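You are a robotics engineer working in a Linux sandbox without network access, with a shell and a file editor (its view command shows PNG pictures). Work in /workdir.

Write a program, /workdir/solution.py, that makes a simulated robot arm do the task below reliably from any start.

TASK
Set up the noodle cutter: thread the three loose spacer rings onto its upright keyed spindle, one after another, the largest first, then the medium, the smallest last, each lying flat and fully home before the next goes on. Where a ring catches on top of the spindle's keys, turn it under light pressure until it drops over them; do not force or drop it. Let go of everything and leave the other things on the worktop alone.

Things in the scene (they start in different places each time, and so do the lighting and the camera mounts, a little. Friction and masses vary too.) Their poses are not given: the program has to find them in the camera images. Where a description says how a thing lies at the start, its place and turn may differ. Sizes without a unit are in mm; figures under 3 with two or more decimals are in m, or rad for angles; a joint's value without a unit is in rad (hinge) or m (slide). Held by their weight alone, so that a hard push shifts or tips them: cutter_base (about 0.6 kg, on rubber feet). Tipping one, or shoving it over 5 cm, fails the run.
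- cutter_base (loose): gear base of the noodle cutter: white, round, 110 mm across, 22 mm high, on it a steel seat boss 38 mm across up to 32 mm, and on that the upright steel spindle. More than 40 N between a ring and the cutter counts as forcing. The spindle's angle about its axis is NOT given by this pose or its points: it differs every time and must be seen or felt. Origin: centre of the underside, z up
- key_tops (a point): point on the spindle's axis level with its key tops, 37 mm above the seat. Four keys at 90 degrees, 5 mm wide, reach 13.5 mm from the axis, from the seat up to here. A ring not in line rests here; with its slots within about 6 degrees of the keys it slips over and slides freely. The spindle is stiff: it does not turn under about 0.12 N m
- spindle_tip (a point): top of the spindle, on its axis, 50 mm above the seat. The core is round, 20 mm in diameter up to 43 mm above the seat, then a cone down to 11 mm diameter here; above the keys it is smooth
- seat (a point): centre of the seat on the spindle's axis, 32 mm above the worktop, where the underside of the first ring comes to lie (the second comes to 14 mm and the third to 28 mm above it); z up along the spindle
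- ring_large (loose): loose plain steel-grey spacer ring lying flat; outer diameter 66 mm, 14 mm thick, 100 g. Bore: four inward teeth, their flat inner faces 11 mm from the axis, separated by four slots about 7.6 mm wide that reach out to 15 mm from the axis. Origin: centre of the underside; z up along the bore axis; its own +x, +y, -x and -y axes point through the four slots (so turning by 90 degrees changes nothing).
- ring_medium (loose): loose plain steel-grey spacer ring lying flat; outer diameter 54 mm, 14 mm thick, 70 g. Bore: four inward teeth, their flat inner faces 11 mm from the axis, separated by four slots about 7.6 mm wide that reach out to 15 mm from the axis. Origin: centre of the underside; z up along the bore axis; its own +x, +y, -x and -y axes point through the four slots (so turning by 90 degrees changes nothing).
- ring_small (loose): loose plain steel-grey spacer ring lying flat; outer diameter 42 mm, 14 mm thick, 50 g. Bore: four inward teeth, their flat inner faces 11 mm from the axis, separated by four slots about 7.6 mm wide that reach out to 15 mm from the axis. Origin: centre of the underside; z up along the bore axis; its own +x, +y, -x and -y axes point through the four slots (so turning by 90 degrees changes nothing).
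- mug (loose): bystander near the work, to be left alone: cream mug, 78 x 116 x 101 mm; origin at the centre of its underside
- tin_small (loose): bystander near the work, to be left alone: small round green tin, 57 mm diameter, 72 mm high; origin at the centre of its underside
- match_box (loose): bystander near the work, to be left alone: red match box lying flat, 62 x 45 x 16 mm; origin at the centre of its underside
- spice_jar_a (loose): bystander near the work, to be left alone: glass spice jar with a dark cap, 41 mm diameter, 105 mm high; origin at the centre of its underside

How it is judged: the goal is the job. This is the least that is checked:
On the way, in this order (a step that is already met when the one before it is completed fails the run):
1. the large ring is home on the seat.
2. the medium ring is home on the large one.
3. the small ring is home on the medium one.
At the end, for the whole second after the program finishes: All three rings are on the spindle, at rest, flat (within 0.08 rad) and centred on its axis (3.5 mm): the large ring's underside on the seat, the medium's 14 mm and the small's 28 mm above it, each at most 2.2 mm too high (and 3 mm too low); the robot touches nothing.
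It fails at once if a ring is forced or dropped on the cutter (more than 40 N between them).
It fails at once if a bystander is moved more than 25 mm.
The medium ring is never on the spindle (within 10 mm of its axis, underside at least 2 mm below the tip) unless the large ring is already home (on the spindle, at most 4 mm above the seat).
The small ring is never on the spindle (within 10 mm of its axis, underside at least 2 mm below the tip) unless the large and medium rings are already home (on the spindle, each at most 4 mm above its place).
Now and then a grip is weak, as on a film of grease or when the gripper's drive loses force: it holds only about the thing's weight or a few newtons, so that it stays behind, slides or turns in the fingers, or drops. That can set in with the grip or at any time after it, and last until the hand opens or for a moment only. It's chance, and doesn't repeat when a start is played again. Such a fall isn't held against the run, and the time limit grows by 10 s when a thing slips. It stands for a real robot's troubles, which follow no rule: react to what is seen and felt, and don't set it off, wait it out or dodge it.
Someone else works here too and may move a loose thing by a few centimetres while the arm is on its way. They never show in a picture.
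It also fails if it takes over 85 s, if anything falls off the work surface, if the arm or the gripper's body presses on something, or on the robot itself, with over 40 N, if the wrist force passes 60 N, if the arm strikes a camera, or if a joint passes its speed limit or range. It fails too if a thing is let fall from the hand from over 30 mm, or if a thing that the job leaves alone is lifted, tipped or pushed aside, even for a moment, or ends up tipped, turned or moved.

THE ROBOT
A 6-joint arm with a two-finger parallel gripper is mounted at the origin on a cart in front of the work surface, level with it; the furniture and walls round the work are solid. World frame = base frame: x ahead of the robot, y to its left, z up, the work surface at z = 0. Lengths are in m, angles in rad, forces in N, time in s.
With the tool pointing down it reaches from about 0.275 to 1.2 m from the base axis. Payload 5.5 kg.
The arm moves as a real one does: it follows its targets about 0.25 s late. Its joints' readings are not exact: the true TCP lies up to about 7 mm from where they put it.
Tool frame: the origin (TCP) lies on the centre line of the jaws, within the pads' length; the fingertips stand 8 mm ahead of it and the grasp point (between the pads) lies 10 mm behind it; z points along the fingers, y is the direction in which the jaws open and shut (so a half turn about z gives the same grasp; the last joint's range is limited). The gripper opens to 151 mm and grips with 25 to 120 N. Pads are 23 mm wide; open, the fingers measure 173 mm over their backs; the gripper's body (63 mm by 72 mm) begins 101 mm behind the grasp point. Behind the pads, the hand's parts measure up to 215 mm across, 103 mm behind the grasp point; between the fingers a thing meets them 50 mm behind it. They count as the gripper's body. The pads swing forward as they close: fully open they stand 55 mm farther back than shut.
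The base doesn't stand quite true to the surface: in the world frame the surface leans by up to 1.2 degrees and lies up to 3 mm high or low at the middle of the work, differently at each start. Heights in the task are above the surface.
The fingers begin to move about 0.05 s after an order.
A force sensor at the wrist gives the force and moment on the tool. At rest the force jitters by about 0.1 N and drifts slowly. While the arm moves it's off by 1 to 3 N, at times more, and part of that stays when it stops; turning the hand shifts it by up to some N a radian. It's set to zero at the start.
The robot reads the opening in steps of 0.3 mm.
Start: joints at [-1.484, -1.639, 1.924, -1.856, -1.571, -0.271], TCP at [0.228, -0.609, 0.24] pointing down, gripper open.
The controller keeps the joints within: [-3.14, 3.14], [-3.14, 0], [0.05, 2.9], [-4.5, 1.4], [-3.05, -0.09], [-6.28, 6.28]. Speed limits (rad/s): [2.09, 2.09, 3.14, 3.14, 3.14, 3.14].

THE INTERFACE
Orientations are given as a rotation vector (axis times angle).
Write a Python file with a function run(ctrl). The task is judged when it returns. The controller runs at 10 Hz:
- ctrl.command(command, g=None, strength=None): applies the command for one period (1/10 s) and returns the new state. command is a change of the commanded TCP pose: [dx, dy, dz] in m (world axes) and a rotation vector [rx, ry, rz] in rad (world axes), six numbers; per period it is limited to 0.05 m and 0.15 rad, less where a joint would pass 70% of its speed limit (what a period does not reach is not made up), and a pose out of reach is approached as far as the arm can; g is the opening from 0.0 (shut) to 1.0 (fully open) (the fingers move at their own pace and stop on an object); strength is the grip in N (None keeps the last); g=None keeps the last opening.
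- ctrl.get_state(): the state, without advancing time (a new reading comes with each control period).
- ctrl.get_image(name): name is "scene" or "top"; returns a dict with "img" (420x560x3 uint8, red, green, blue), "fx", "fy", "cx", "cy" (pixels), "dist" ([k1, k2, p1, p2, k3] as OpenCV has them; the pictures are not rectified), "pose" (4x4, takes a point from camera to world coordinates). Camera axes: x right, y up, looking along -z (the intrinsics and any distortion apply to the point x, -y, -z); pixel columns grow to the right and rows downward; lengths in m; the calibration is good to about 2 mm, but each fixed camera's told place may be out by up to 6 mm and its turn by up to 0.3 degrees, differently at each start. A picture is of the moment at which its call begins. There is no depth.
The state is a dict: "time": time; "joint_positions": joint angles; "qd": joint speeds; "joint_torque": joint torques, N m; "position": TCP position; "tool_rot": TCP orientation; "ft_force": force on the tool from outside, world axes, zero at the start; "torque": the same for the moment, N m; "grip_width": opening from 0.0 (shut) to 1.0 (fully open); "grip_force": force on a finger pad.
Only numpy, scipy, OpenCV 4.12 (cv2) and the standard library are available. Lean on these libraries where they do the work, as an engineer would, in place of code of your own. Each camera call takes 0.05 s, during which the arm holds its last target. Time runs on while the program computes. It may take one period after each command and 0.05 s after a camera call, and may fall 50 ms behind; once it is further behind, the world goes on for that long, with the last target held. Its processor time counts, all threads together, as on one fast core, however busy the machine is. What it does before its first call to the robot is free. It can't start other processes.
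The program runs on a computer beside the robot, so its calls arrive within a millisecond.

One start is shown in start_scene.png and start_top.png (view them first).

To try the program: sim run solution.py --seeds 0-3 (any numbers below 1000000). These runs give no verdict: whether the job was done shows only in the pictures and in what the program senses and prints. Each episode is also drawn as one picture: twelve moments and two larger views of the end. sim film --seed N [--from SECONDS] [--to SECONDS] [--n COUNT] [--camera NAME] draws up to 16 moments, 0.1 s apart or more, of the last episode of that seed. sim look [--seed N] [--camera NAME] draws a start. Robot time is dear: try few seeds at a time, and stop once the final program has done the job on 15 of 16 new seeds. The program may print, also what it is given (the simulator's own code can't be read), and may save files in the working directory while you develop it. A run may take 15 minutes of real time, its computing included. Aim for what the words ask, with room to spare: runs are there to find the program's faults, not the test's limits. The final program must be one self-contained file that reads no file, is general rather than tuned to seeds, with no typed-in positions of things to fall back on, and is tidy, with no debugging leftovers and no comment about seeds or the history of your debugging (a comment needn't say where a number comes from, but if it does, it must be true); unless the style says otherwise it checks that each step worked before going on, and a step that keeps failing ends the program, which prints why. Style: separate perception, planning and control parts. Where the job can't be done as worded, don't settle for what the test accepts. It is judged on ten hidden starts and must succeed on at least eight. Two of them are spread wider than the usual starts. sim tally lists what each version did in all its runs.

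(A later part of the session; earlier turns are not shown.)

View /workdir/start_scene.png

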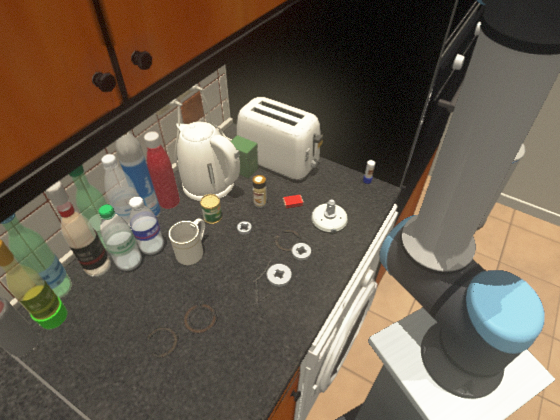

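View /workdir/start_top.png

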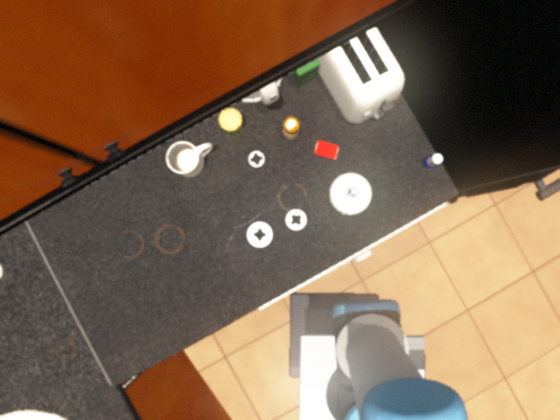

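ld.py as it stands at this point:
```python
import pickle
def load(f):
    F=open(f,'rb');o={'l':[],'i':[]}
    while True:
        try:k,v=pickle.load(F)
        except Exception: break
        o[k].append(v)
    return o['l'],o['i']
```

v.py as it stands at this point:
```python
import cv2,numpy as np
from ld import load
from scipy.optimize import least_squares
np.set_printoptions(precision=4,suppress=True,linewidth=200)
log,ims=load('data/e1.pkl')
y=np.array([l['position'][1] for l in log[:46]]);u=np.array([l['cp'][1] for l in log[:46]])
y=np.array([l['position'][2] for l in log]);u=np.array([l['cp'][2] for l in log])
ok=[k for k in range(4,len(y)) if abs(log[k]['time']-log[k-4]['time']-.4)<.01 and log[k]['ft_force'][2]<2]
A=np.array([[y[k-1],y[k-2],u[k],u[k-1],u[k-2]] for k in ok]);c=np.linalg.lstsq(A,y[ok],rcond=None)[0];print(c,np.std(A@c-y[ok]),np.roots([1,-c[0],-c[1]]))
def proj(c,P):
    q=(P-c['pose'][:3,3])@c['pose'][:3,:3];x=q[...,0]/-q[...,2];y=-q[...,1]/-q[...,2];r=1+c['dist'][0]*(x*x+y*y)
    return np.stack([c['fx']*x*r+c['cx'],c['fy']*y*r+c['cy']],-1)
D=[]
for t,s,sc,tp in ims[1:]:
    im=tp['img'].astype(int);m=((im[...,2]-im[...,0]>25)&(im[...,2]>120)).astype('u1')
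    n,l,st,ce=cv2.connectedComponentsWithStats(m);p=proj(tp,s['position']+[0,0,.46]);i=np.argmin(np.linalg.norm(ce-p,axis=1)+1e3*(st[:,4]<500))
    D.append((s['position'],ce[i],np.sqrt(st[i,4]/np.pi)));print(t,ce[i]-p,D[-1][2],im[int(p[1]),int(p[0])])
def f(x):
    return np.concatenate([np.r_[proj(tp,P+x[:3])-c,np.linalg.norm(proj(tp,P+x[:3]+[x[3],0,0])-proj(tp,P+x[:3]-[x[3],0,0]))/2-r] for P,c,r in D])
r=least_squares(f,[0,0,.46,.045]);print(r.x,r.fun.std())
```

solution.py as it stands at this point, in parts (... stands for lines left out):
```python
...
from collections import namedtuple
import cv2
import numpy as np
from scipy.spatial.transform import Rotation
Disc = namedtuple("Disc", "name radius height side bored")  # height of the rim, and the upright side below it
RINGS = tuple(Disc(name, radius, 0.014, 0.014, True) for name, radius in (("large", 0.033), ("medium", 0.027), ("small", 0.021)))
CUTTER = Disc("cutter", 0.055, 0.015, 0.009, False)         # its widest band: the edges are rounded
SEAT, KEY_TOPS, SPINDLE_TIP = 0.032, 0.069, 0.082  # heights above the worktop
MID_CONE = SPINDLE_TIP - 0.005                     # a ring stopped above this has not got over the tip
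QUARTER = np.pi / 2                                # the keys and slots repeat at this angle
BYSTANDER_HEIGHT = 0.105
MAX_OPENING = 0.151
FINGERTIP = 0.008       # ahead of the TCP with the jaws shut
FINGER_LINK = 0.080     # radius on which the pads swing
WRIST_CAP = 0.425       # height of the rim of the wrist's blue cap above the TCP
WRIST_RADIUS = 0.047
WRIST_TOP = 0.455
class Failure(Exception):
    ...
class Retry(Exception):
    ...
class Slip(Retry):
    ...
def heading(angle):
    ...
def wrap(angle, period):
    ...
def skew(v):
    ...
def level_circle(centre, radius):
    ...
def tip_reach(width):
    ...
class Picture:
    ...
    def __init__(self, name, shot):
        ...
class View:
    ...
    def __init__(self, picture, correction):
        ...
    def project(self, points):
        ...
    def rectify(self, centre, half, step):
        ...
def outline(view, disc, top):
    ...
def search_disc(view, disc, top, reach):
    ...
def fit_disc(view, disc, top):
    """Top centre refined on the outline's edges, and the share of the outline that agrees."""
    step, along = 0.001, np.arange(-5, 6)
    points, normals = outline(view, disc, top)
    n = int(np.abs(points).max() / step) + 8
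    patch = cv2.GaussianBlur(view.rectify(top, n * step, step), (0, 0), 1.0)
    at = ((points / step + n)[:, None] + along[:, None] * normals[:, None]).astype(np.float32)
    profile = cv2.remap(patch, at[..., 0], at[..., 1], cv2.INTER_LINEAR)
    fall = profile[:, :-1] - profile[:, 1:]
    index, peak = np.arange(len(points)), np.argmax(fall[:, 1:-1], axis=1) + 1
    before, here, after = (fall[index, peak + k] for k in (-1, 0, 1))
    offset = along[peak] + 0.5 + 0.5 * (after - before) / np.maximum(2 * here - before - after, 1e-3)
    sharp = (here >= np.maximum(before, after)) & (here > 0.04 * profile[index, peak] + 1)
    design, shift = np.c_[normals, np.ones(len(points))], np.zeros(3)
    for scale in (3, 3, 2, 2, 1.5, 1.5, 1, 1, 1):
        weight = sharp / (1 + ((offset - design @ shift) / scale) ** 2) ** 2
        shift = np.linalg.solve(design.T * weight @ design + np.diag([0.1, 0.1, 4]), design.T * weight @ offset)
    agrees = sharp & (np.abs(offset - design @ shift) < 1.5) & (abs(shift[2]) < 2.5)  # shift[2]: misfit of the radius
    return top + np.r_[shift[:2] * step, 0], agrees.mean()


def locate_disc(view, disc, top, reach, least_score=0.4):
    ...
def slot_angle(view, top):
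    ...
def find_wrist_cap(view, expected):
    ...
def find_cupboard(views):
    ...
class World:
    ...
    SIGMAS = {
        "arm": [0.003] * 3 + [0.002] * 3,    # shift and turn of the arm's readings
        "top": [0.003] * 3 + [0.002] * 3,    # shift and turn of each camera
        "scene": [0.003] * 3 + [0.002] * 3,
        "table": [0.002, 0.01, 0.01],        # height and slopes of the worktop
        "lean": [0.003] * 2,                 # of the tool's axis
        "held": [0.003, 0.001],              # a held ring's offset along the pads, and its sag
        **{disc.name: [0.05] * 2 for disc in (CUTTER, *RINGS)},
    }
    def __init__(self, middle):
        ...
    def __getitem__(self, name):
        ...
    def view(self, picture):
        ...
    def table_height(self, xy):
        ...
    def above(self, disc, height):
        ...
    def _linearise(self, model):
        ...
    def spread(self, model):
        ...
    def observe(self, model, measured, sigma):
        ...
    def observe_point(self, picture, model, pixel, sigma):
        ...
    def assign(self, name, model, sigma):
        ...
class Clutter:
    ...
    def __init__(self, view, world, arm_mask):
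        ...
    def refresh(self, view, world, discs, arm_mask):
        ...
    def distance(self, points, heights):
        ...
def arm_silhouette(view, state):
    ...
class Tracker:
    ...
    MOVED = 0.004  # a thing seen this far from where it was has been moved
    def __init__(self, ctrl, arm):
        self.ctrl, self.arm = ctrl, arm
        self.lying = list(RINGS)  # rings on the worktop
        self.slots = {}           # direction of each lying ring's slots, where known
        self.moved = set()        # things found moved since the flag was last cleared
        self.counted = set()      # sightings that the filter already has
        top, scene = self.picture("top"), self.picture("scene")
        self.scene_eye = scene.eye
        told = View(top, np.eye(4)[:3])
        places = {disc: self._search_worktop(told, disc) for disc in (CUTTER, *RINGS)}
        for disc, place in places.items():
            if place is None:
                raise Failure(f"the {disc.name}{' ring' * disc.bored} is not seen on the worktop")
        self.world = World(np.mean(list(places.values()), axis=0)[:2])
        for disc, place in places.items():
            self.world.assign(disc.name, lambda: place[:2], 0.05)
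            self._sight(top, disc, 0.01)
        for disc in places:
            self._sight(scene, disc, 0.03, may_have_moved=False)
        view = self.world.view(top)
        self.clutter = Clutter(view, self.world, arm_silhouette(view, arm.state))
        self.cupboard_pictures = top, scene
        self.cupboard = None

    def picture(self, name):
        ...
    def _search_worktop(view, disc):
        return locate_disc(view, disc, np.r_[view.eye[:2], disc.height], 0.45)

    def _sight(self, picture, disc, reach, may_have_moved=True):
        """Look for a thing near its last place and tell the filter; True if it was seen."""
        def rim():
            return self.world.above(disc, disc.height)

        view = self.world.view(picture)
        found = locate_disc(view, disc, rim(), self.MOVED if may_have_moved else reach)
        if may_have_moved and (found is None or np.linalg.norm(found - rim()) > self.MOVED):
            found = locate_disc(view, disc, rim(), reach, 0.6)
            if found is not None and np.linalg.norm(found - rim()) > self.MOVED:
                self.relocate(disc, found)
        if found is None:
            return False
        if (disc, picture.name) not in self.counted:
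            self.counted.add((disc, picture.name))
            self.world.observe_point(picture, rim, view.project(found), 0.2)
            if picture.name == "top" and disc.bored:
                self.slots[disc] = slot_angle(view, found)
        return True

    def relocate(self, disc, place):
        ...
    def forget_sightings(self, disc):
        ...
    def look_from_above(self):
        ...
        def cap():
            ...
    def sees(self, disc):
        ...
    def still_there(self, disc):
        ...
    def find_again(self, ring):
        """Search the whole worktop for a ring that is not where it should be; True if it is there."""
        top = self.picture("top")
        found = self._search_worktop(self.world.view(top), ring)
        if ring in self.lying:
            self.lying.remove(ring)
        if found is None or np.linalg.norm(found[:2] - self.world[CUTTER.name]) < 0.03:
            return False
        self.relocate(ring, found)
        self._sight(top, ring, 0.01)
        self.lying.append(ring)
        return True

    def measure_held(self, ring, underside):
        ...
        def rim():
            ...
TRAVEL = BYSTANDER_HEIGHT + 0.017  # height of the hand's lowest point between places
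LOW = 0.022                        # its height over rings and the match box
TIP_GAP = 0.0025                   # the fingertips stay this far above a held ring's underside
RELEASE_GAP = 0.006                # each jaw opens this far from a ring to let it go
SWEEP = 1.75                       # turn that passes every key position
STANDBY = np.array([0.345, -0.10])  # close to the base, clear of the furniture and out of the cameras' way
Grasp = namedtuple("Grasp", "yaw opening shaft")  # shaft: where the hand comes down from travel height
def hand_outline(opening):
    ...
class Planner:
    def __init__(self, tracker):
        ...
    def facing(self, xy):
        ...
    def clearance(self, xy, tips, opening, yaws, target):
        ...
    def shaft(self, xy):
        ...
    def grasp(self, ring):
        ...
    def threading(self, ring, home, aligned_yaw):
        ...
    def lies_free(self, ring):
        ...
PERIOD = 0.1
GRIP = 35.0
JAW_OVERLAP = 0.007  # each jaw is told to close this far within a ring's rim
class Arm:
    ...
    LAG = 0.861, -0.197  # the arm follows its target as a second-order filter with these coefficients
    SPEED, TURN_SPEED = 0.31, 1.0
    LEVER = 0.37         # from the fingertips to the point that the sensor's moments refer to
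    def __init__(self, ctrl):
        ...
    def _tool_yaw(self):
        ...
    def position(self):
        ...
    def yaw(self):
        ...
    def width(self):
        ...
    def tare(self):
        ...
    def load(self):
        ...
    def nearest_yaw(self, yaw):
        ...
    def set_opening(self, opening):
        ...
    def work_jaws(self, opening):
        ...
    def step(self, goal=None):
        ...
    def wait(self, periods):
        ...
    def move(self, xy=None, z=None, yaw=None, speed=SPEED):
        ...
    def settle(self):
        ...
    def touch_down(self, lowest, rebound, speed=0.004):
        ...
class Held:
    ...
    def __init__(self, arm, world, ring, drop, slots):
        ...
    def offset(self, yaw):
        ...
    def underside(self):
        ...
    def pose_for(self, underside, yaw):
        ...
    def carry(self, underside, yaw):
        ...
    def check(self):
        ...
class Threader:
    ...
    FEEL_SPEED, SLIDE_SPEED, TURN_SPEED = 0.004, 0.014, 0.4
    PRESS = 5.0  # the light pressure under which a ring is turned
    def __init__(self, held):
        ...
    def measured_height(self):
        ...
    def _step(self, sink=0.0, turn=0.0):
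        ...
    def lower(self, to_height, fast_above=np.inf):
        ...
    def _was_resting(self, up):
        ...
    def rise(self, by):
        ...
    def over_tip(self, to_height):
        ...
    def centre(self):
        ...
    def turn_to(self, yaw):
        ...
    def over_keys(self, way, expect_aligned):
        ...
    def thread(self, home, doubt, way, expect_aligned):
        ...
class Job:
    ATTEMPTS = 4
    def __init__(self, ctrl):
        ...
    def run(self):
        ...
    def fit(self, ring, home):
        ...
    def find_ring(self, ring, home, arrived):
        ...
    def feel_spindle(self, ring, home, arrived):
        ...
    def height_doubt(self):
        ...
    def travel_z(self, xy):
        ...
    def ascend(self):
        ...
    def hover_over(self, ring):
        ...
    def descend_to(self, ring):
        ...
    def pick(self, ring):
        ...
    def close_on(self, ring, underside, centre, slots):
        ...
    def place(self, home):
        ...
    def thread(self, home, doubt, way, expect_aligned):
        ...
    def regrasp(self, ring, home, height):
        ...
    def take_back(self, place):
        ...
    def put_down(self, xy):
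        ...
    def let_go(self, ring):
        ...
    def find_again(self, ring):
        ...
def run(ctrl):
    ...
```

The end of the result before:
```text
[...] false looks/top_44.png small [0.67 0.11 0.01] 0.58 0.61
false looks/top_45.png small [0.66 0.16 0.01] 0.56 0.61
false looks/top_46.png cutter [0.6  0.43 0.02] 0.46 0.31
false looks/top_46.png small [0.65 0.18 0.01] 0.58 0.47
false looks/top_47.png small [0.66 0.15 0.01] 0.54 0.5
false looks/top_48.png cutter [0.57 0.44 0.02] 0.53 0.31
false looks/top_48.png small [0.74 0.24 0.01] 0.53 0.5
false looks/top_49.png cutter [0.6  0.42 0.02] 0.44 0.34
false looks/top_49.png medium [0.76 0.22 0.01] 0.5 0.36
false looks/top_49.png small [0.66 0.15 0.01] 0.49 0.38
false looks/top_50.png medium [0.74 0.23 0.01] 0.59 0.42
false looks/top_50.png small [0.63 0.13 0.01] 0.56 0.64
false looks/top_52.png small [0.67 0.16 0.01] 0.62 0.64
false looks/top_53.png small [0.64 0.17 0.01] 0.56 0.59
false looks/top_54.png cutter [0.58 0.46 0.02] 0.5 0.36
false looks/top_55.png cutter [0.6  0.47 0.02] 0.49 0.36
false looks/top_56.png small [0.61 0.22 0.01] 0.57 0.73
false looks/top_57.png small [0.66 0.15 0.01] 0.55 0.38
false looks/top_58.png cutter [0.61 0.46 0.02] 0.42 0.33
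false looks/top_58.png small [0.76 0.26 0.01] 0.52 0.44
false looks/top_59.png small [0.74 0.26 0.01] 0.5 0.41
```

```bash
cd /workdir; cat > ed.py <<'E'
s=open('solution.py').read()
def rep(a,b):
    global s
    assert s.count(a)==1,(s.count(a),a)
    s=s.replace(a,b)
def between(a,b,new):
    global s
    i=s.index(a);j=s.index(b,i) if b else len(s)
    s=s[:i]+new+s[j:]
def save(): open('solution.py','w').write(s)
E
python3 - <<'E'
from ed import *
rep("disc.height], 0.45)","disc.height], 0.45, 0.7)")
rep("reach, 0.6)","reach, 0.65)")
rep("(abs(shift[2]) < 2.5)  # shift[2]: misfit of the radius","(abs(shift[2]) < (2.5 if disc.bored else 4))")
rep("design, shift = np.c_[normals, np.ones(len(points))], np.zeros(3)","design, shift = np.c_[normals, np.ones(len(points))], np.zeros(3)  # of x, y and the radius")
rep('''        found = self._search_worktop(self.world.view(top), ring)
''','''        view = self.world.view(top)
        found = self._search_worktop(view, ring)
        if found is None:  # leaning on the white base, it shows only part of its outline
            found = locate_disc(view, ring, self.world.above(CUTTER, CUTTER.height), CUTTER.radius + ring.radius)
''')
rep("self.world[CUTTER.name]) < 0.03:","self.world[CUTTER.name]) < 0.04:")
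save()
E
cat > t4.py <<'E'
from solution import *
from ld import load
import solution
log,ims=load('data/e1.pkl');tp=ims[0][3];T=[]
for k in (25,31,21,45):
    v=View(Picture('top',dict(tp,img=cv2.imread(f'looks/top_{k}.png')[:,:,::-1].copy())),np.eye(4)[:3]);d=CUTTER
    c0=search_disc(v,d,np.r_[v.eye[:2],d.height],.45)[0];c,sh=fit_disc(v,d,c0);print(c-c0,sh,fit_disc(v,d,c))
    p=v.rectify(c,.08,.0004);im=cv2.cvtColor(p.clip(0,255).astype('u1'),8)
    for q in outline(v,d,c)[0]: cv2.circle(im,tuple((q/.0004+len(p)//2).astype(int)),1,(0,0,255),-1)
    T.append(im)
cv2.imwrite('v.png',np.hstack(T))
E
python3 t4.py
cat > faults.py <<'E'

_done=set()
_ok=Threader.over_keys
def _over_keys(s,*a):
    if 'k' not in _done: _done.add('k');print('FAULT: slip on keys');raise Slip('injected')
    return _ok(s,*a)
Threader.over_keys=_over_keys
_co=Job.close_on
def _close(s,ring,*a):
    _co(s,ring,*a)
    if ring.name=='small' and 's' not in _done:
        _done.add('s');print('FAULT: stays behind');s.arm.work_jaws(2*ring.radius+.004);s.arm.move(z=s.arm.goal[2]+.016);s.arm.set_opening(2*ring.radius-.014)
Job.close_on=_close
E
cat solution.py harness.py faults.py > dev.py; sim run dev.py --seeds 3,7,23
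```

View /workdir/v.png

```text
[2.33289836e-05 2.01005198e-06 0.00000000e+00] 0.640625 (array([0.5387041 , 0.03445594, 0.015     ]), np.float64(0.640625))
[-2.93256008e-04  5.51798949e-05  0.00000000e+00] 0.59375 (array([ 0.55832491, -0.05745832,  0.015     ]), np.float64(0.59375))
[-9.94172273e-06 -7.22145444e-04  0.00000000e+00] 0.765625 (array([ 0.5028078 , -0.01878776,  0.015     ]), np.float64(0.859375))
[-0.00031247  0.00035426  0.        ] 0.796875 (array([0.55239312, 0.05486616, 0.015     ]), np.float64(0.796875))
seed 3: ran (68.81 s, 0.21 s of it while the program computed)
  peaks (forces smoothed over 0.04 s; joint_speed as a share of its limit): {'wrist_N': 25.09, 'joint_speed': 0.41}; upsets: ['ring_large was moved 25 mm at 3.5 s']
  printed:
    log 2980
      4.6-  4.6 relocate large [583.9 278.3  15.4] tcp[572.3 242.4 134.3]
      8.0-  9.9 touch_down -0.3
      9.9- 10.3 close_on large w63.7 F37 e[-1.2  0. ] at[585.5 278.1   9. ] yaw-0.36 shaft[-24.5 -14.1]
     12.7- 12.7 measure_held innovNone held[-1.2  0. ]
     13.6- 19.3 lower 66.8 shift[-0.1  1.7] yaw-0.62
    FAULT: slip on keys
    large ring: injected
     20.2- 23.3 touch_down 52.2
     19.6- 23.3 feel_spindle large -0.2
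     27.1- 28.8 touch_down -0.1
     28.8- 29.2 close_on medium w51.1 F37 e[-0.1  0. ] at[401.3 399.7   7.8] yaw-0.27 shaft[0. 0.]
     31.7- 31.7 measure_held innov[ 0.  -1.8  0. ] held[ 0.3 -0. ]
     32.6- 37.1 lower 68.5 shift[0. 0.] yaw-0.79
     37.6- 38.2 lower None shift[-0.5  0.1] yaw-0.59
     37.1- 38.2 turn_to True yaw-0.59
     38.2- 40.1 lower 45.8 shift[-0.   0.3] yaw-0.59
     41.0- 42.6 touch_down 68.1
     40.4- 42.6 feel_spindle medium -0.0
     45.9- 47.1 touch_down 1.1
     47.1- 47.5 close_on small w39.9 F34 e[-0.3  0. ] at[390.8 211.1   7.9] yaw-0.58 shaft[0. 0.]
    FAULT: stays behind
    small ring: it slipped out of the fingers
     50.8- 50.8 relocate small [389.4 209.4  14. ] tcp[345.5 -99.8 124.5]
     54.1- 55.1 touch_down 1.1
     55.1- 55.5 close_on small w39.9 F35 e[-0.4  0. ] at[390.9 209.6   7.8] yaw-0.58 shaft[0. 0.]
     57.4- 57.5 measure_held innovNone held[-0.4  0. ]
     58.6- 63.5 lower None shift[0. 0.] yaw-1.03
     63.5- 64.7 lower 60.1 shift[0.4 0.6] yaw-1.03
     65.6- 67.0 touch_down 83.6
     65.0- 67.0 feel_spindle small 0.3
    All three rings are home.
seed 7: ran (85.9 s, 0.2 s of it while the program computed)
  peaks (forces smoothed over 0.04 s; joint_speed as a share of its limit): {'wrist_N': 23.72, 'joint_speed': 0.42}
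  printed:
    log 0737
      6.2-  7.5 touch_down 2.9
      7.5-  7.9 close_on large w64.8 F36 e[-1.7  0. ] at[601.3 237.1  12.1] yaw-0.12 shaft[-19.7 -11.4]
     10.2- 10.3 measure_held innovNone held[-1.7  0. ]
     11.2- 16.6 lower 67.8 shift[-0.7  0. ] yaw-0.38
    FAULT: slip on keys
    large ring: injected
     18.6- 22.2 touch_down 89.7
     16.9- 22.2 feel_spindle large 35.6
    large ring: caught 36 mm above its place, taking hold again
     23.1- 23.4 close_on large w64.8 F37 e[-0.3  0. ] at[532.   33.7  75.8] yaw-0.38 shaft[0. 0.]
     23.9- 24.4 lower 67.8 shift[-0.5  0.6] yaw-0.38
     27.4- 28.1 lower None shift[-0.   1.2] yaw-1.58
     24.4- 28.1 turn_to True yaw-1.58
     28.1- 31.1 lower 31.2 shift[0.7 1.4] yaw-1.58
     32.0- 34.0 touch_down 53.2
     31.4- 34.0 feel_spindle large -0.1
     38.0- 38.0 relocate medium [396.1 194.5  14. ] tcp[345.4 -99.8 128.1]
     41.2- 42.7 touch_down 3.1
     42.7- 43.1 close_on medium w52.2 F35 e[-0.3  0. ] at[397.4 194.8  10.9] yaw-0.57 shaft[0. 0.]
     45.0- 45.1 measure_held innovNone held[-0.3  0. ]
     46.0- 50.5 lower 68.6 shift[-0.2 -2. ] yaw-0.38
     53.5- 54.0 lower None shift[-0.2 -2. ] yaw-1.54
     50.5- 54.0 turn_to True yaw-1.54
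     54.0- 56.0 lower 45.8 shift[-0.2 -2. ] yaw-1.54
     57.0- 58.5 touch_down 69.2
     56.4- 58.5 feel_spindle medium 0.1
     62.4- 63.3 touch_down 8.4
     63.3- 63.7 close_on small w40.2 F35 e[-0.5  0. ] at[449.9 293.5  15.1] yaw-0.39 shaft[0. 0.]
    FAULT: stays behind
    small ring: it slipped out of the fingers
     67.2- 67.2 relocate small [449.6 293.6  14. ] tcp[345.4 -99.9 126.7]
     70.8- 71.7 touch_down 8.4
     71.7- 72.0 close_on small w40.2 F35 e[-0.5  0. ] at[450.6 293.9  15.1] yaw-0.39 shaft[0. 0.]
     74.2- 74.2 measure_held innovNone held[-0.4  0. ]
     75.4- 80.5 lower None shift[-1. -2.] yaw-0.18
     80.5- 81.7 lower 60.1 shift[-1. -2.] yaw-0.18
     82.6- 84.1 touch_down 84.6
     82.0- 84.1 feel_spindle small 0.2
    All three rings are home.
seed 23: ran (92.72 s, 0.23 s of it while the program computed)
  peaks (forces smoothed over 0.04 s; joint_speed as a share of its limit): {'wrist_N': 20.0, 'joint_speed': 0.42}; upsets: ['ring_large was moved 27 mm at 3.2 s']
  printed:
    log 2934
      4.3-  4.3 relocate large [559.  185.1  13.7] tcp[538.1 167.9 133. ]
      6.9-  7.8 touch_down 3.0
      7.8-  8.2 close_on large w63.7 F37 e[-1.9  0. ] at[562.4 185.5  12.2] yaw-0.05 shaft[0. 0.]
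     10.4- 10.4 measure_held innov[-0.  -1.6  0. ] held[-1.4 -0. ]
    large ring: it rests on the spindle and slides in the fingers
     18.6- 21.5 touch_down 97.7
     16.9- 21.5 feel_spindle large 37.8
    large ring: caught 38 mm above its place, taking hold again
     22.3- 22.6 close_on large w63.1 F37 e[-0.2  0. ] at[594.  -63.7  83.8] yaw-0.88 shaft[0. 0.]
     23.1- 23.7 lower 69.8 shift[0. 0.] yaw-0.88
    FAULT: slip on keys
    large ring: injected
     25.7- 28.6 touch_down 97.7
     24.0- 28.6 feel_spindle large 37.8
    large ring: caught 38 mm above its place, taking hold again
     29.4- 29.7 close_on large w63.1 F37 e[-0.2  0. ] at[594.  -63.7  83.8] yaw-0.88 shaft[0. 0.]
     30.2- 30.8 lower 69.8 shift[0. 0.] yaw-0.88
     33.7- 34.3 lower None shift[2.8 1.4] yaw-2.04
     30.8- 34.3 turn_to True yaw-2.04
     34.3- 37.3 lower 33.1 shift[3.6 1.3] yaw-2.06
     38.2- 39.8 touch_down 61.1
     37.6- 39.8 feel_spindle large 0.1
     44.2- 45.6 touch_down 4.3
     45.6- 46.0 close_on medium w52.2 F35 e[-0.3  0. ] at[441.9 267.8  12.2] yaw-0.46 shaft[0. 0.]
     48.5- 48.5 measure_held innov[0.9 1.4 0. ] held[-0.4  0. ]
     49.5- 54.1 lower 68.3 shift[-0.2 -2.2] yaw-0.96
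     56.0- 56.6 lower None shift[-0.7 -3.1] yaw-1.72
     54.1- 56.6 turn_to True yaw-1.72
     56.6- 58.8 lower 45.8 shift[-0.7 -3. ] yaw-1.75
     59.7- 61.1 touch_down 77.1
     59.1- 61.1 feel_spindle medium 0.3
     65.6- 66.5 touch_down 9.7
     66.5- 66.9 close_on small w39.1 F36 e[0.6 0. ] at[623.2 249.9  16.5] yaw-3.17 shaft[-33.7 -19.2]
    FAULT: stays behind
    small ring: it slipped out of the fingers
     71.2- 71.2 relocate small [624.  249.7  14. ] tcp[ 345.3 -100.1  137.1]
     75.3- 76.1 touch_down 9.8
     76.1- 76.5 close_on small w39.7 F36 e[0.5 0. ] at[623.4 249.8  16.6] yaw-3.08 shaft[-33.8 -19.2]
     80.8- 80.9 measure_held innov[-0.   1.1  0. ] held[0.3 0. ]
     82.0- 87.2 lower None shift[ 0.1 -2.2] yaw-1.18
     87.2- 88.5 lower 59.9 shift[ 0.1 -2.2] yaw-1.18
     89.4- 90.9 touch_down 92.4
     88.8- 90.9 feel_spindle small 0.2
    All three rings are home.
seed 3 drawn, picture: /workdir/pics/film_14_3.png
seed 7 drawn, picture: /workdir/pics/film_14_7.png
seed 23 drawn, picture: /workdir/pics/film_14_23.png
3 run
```

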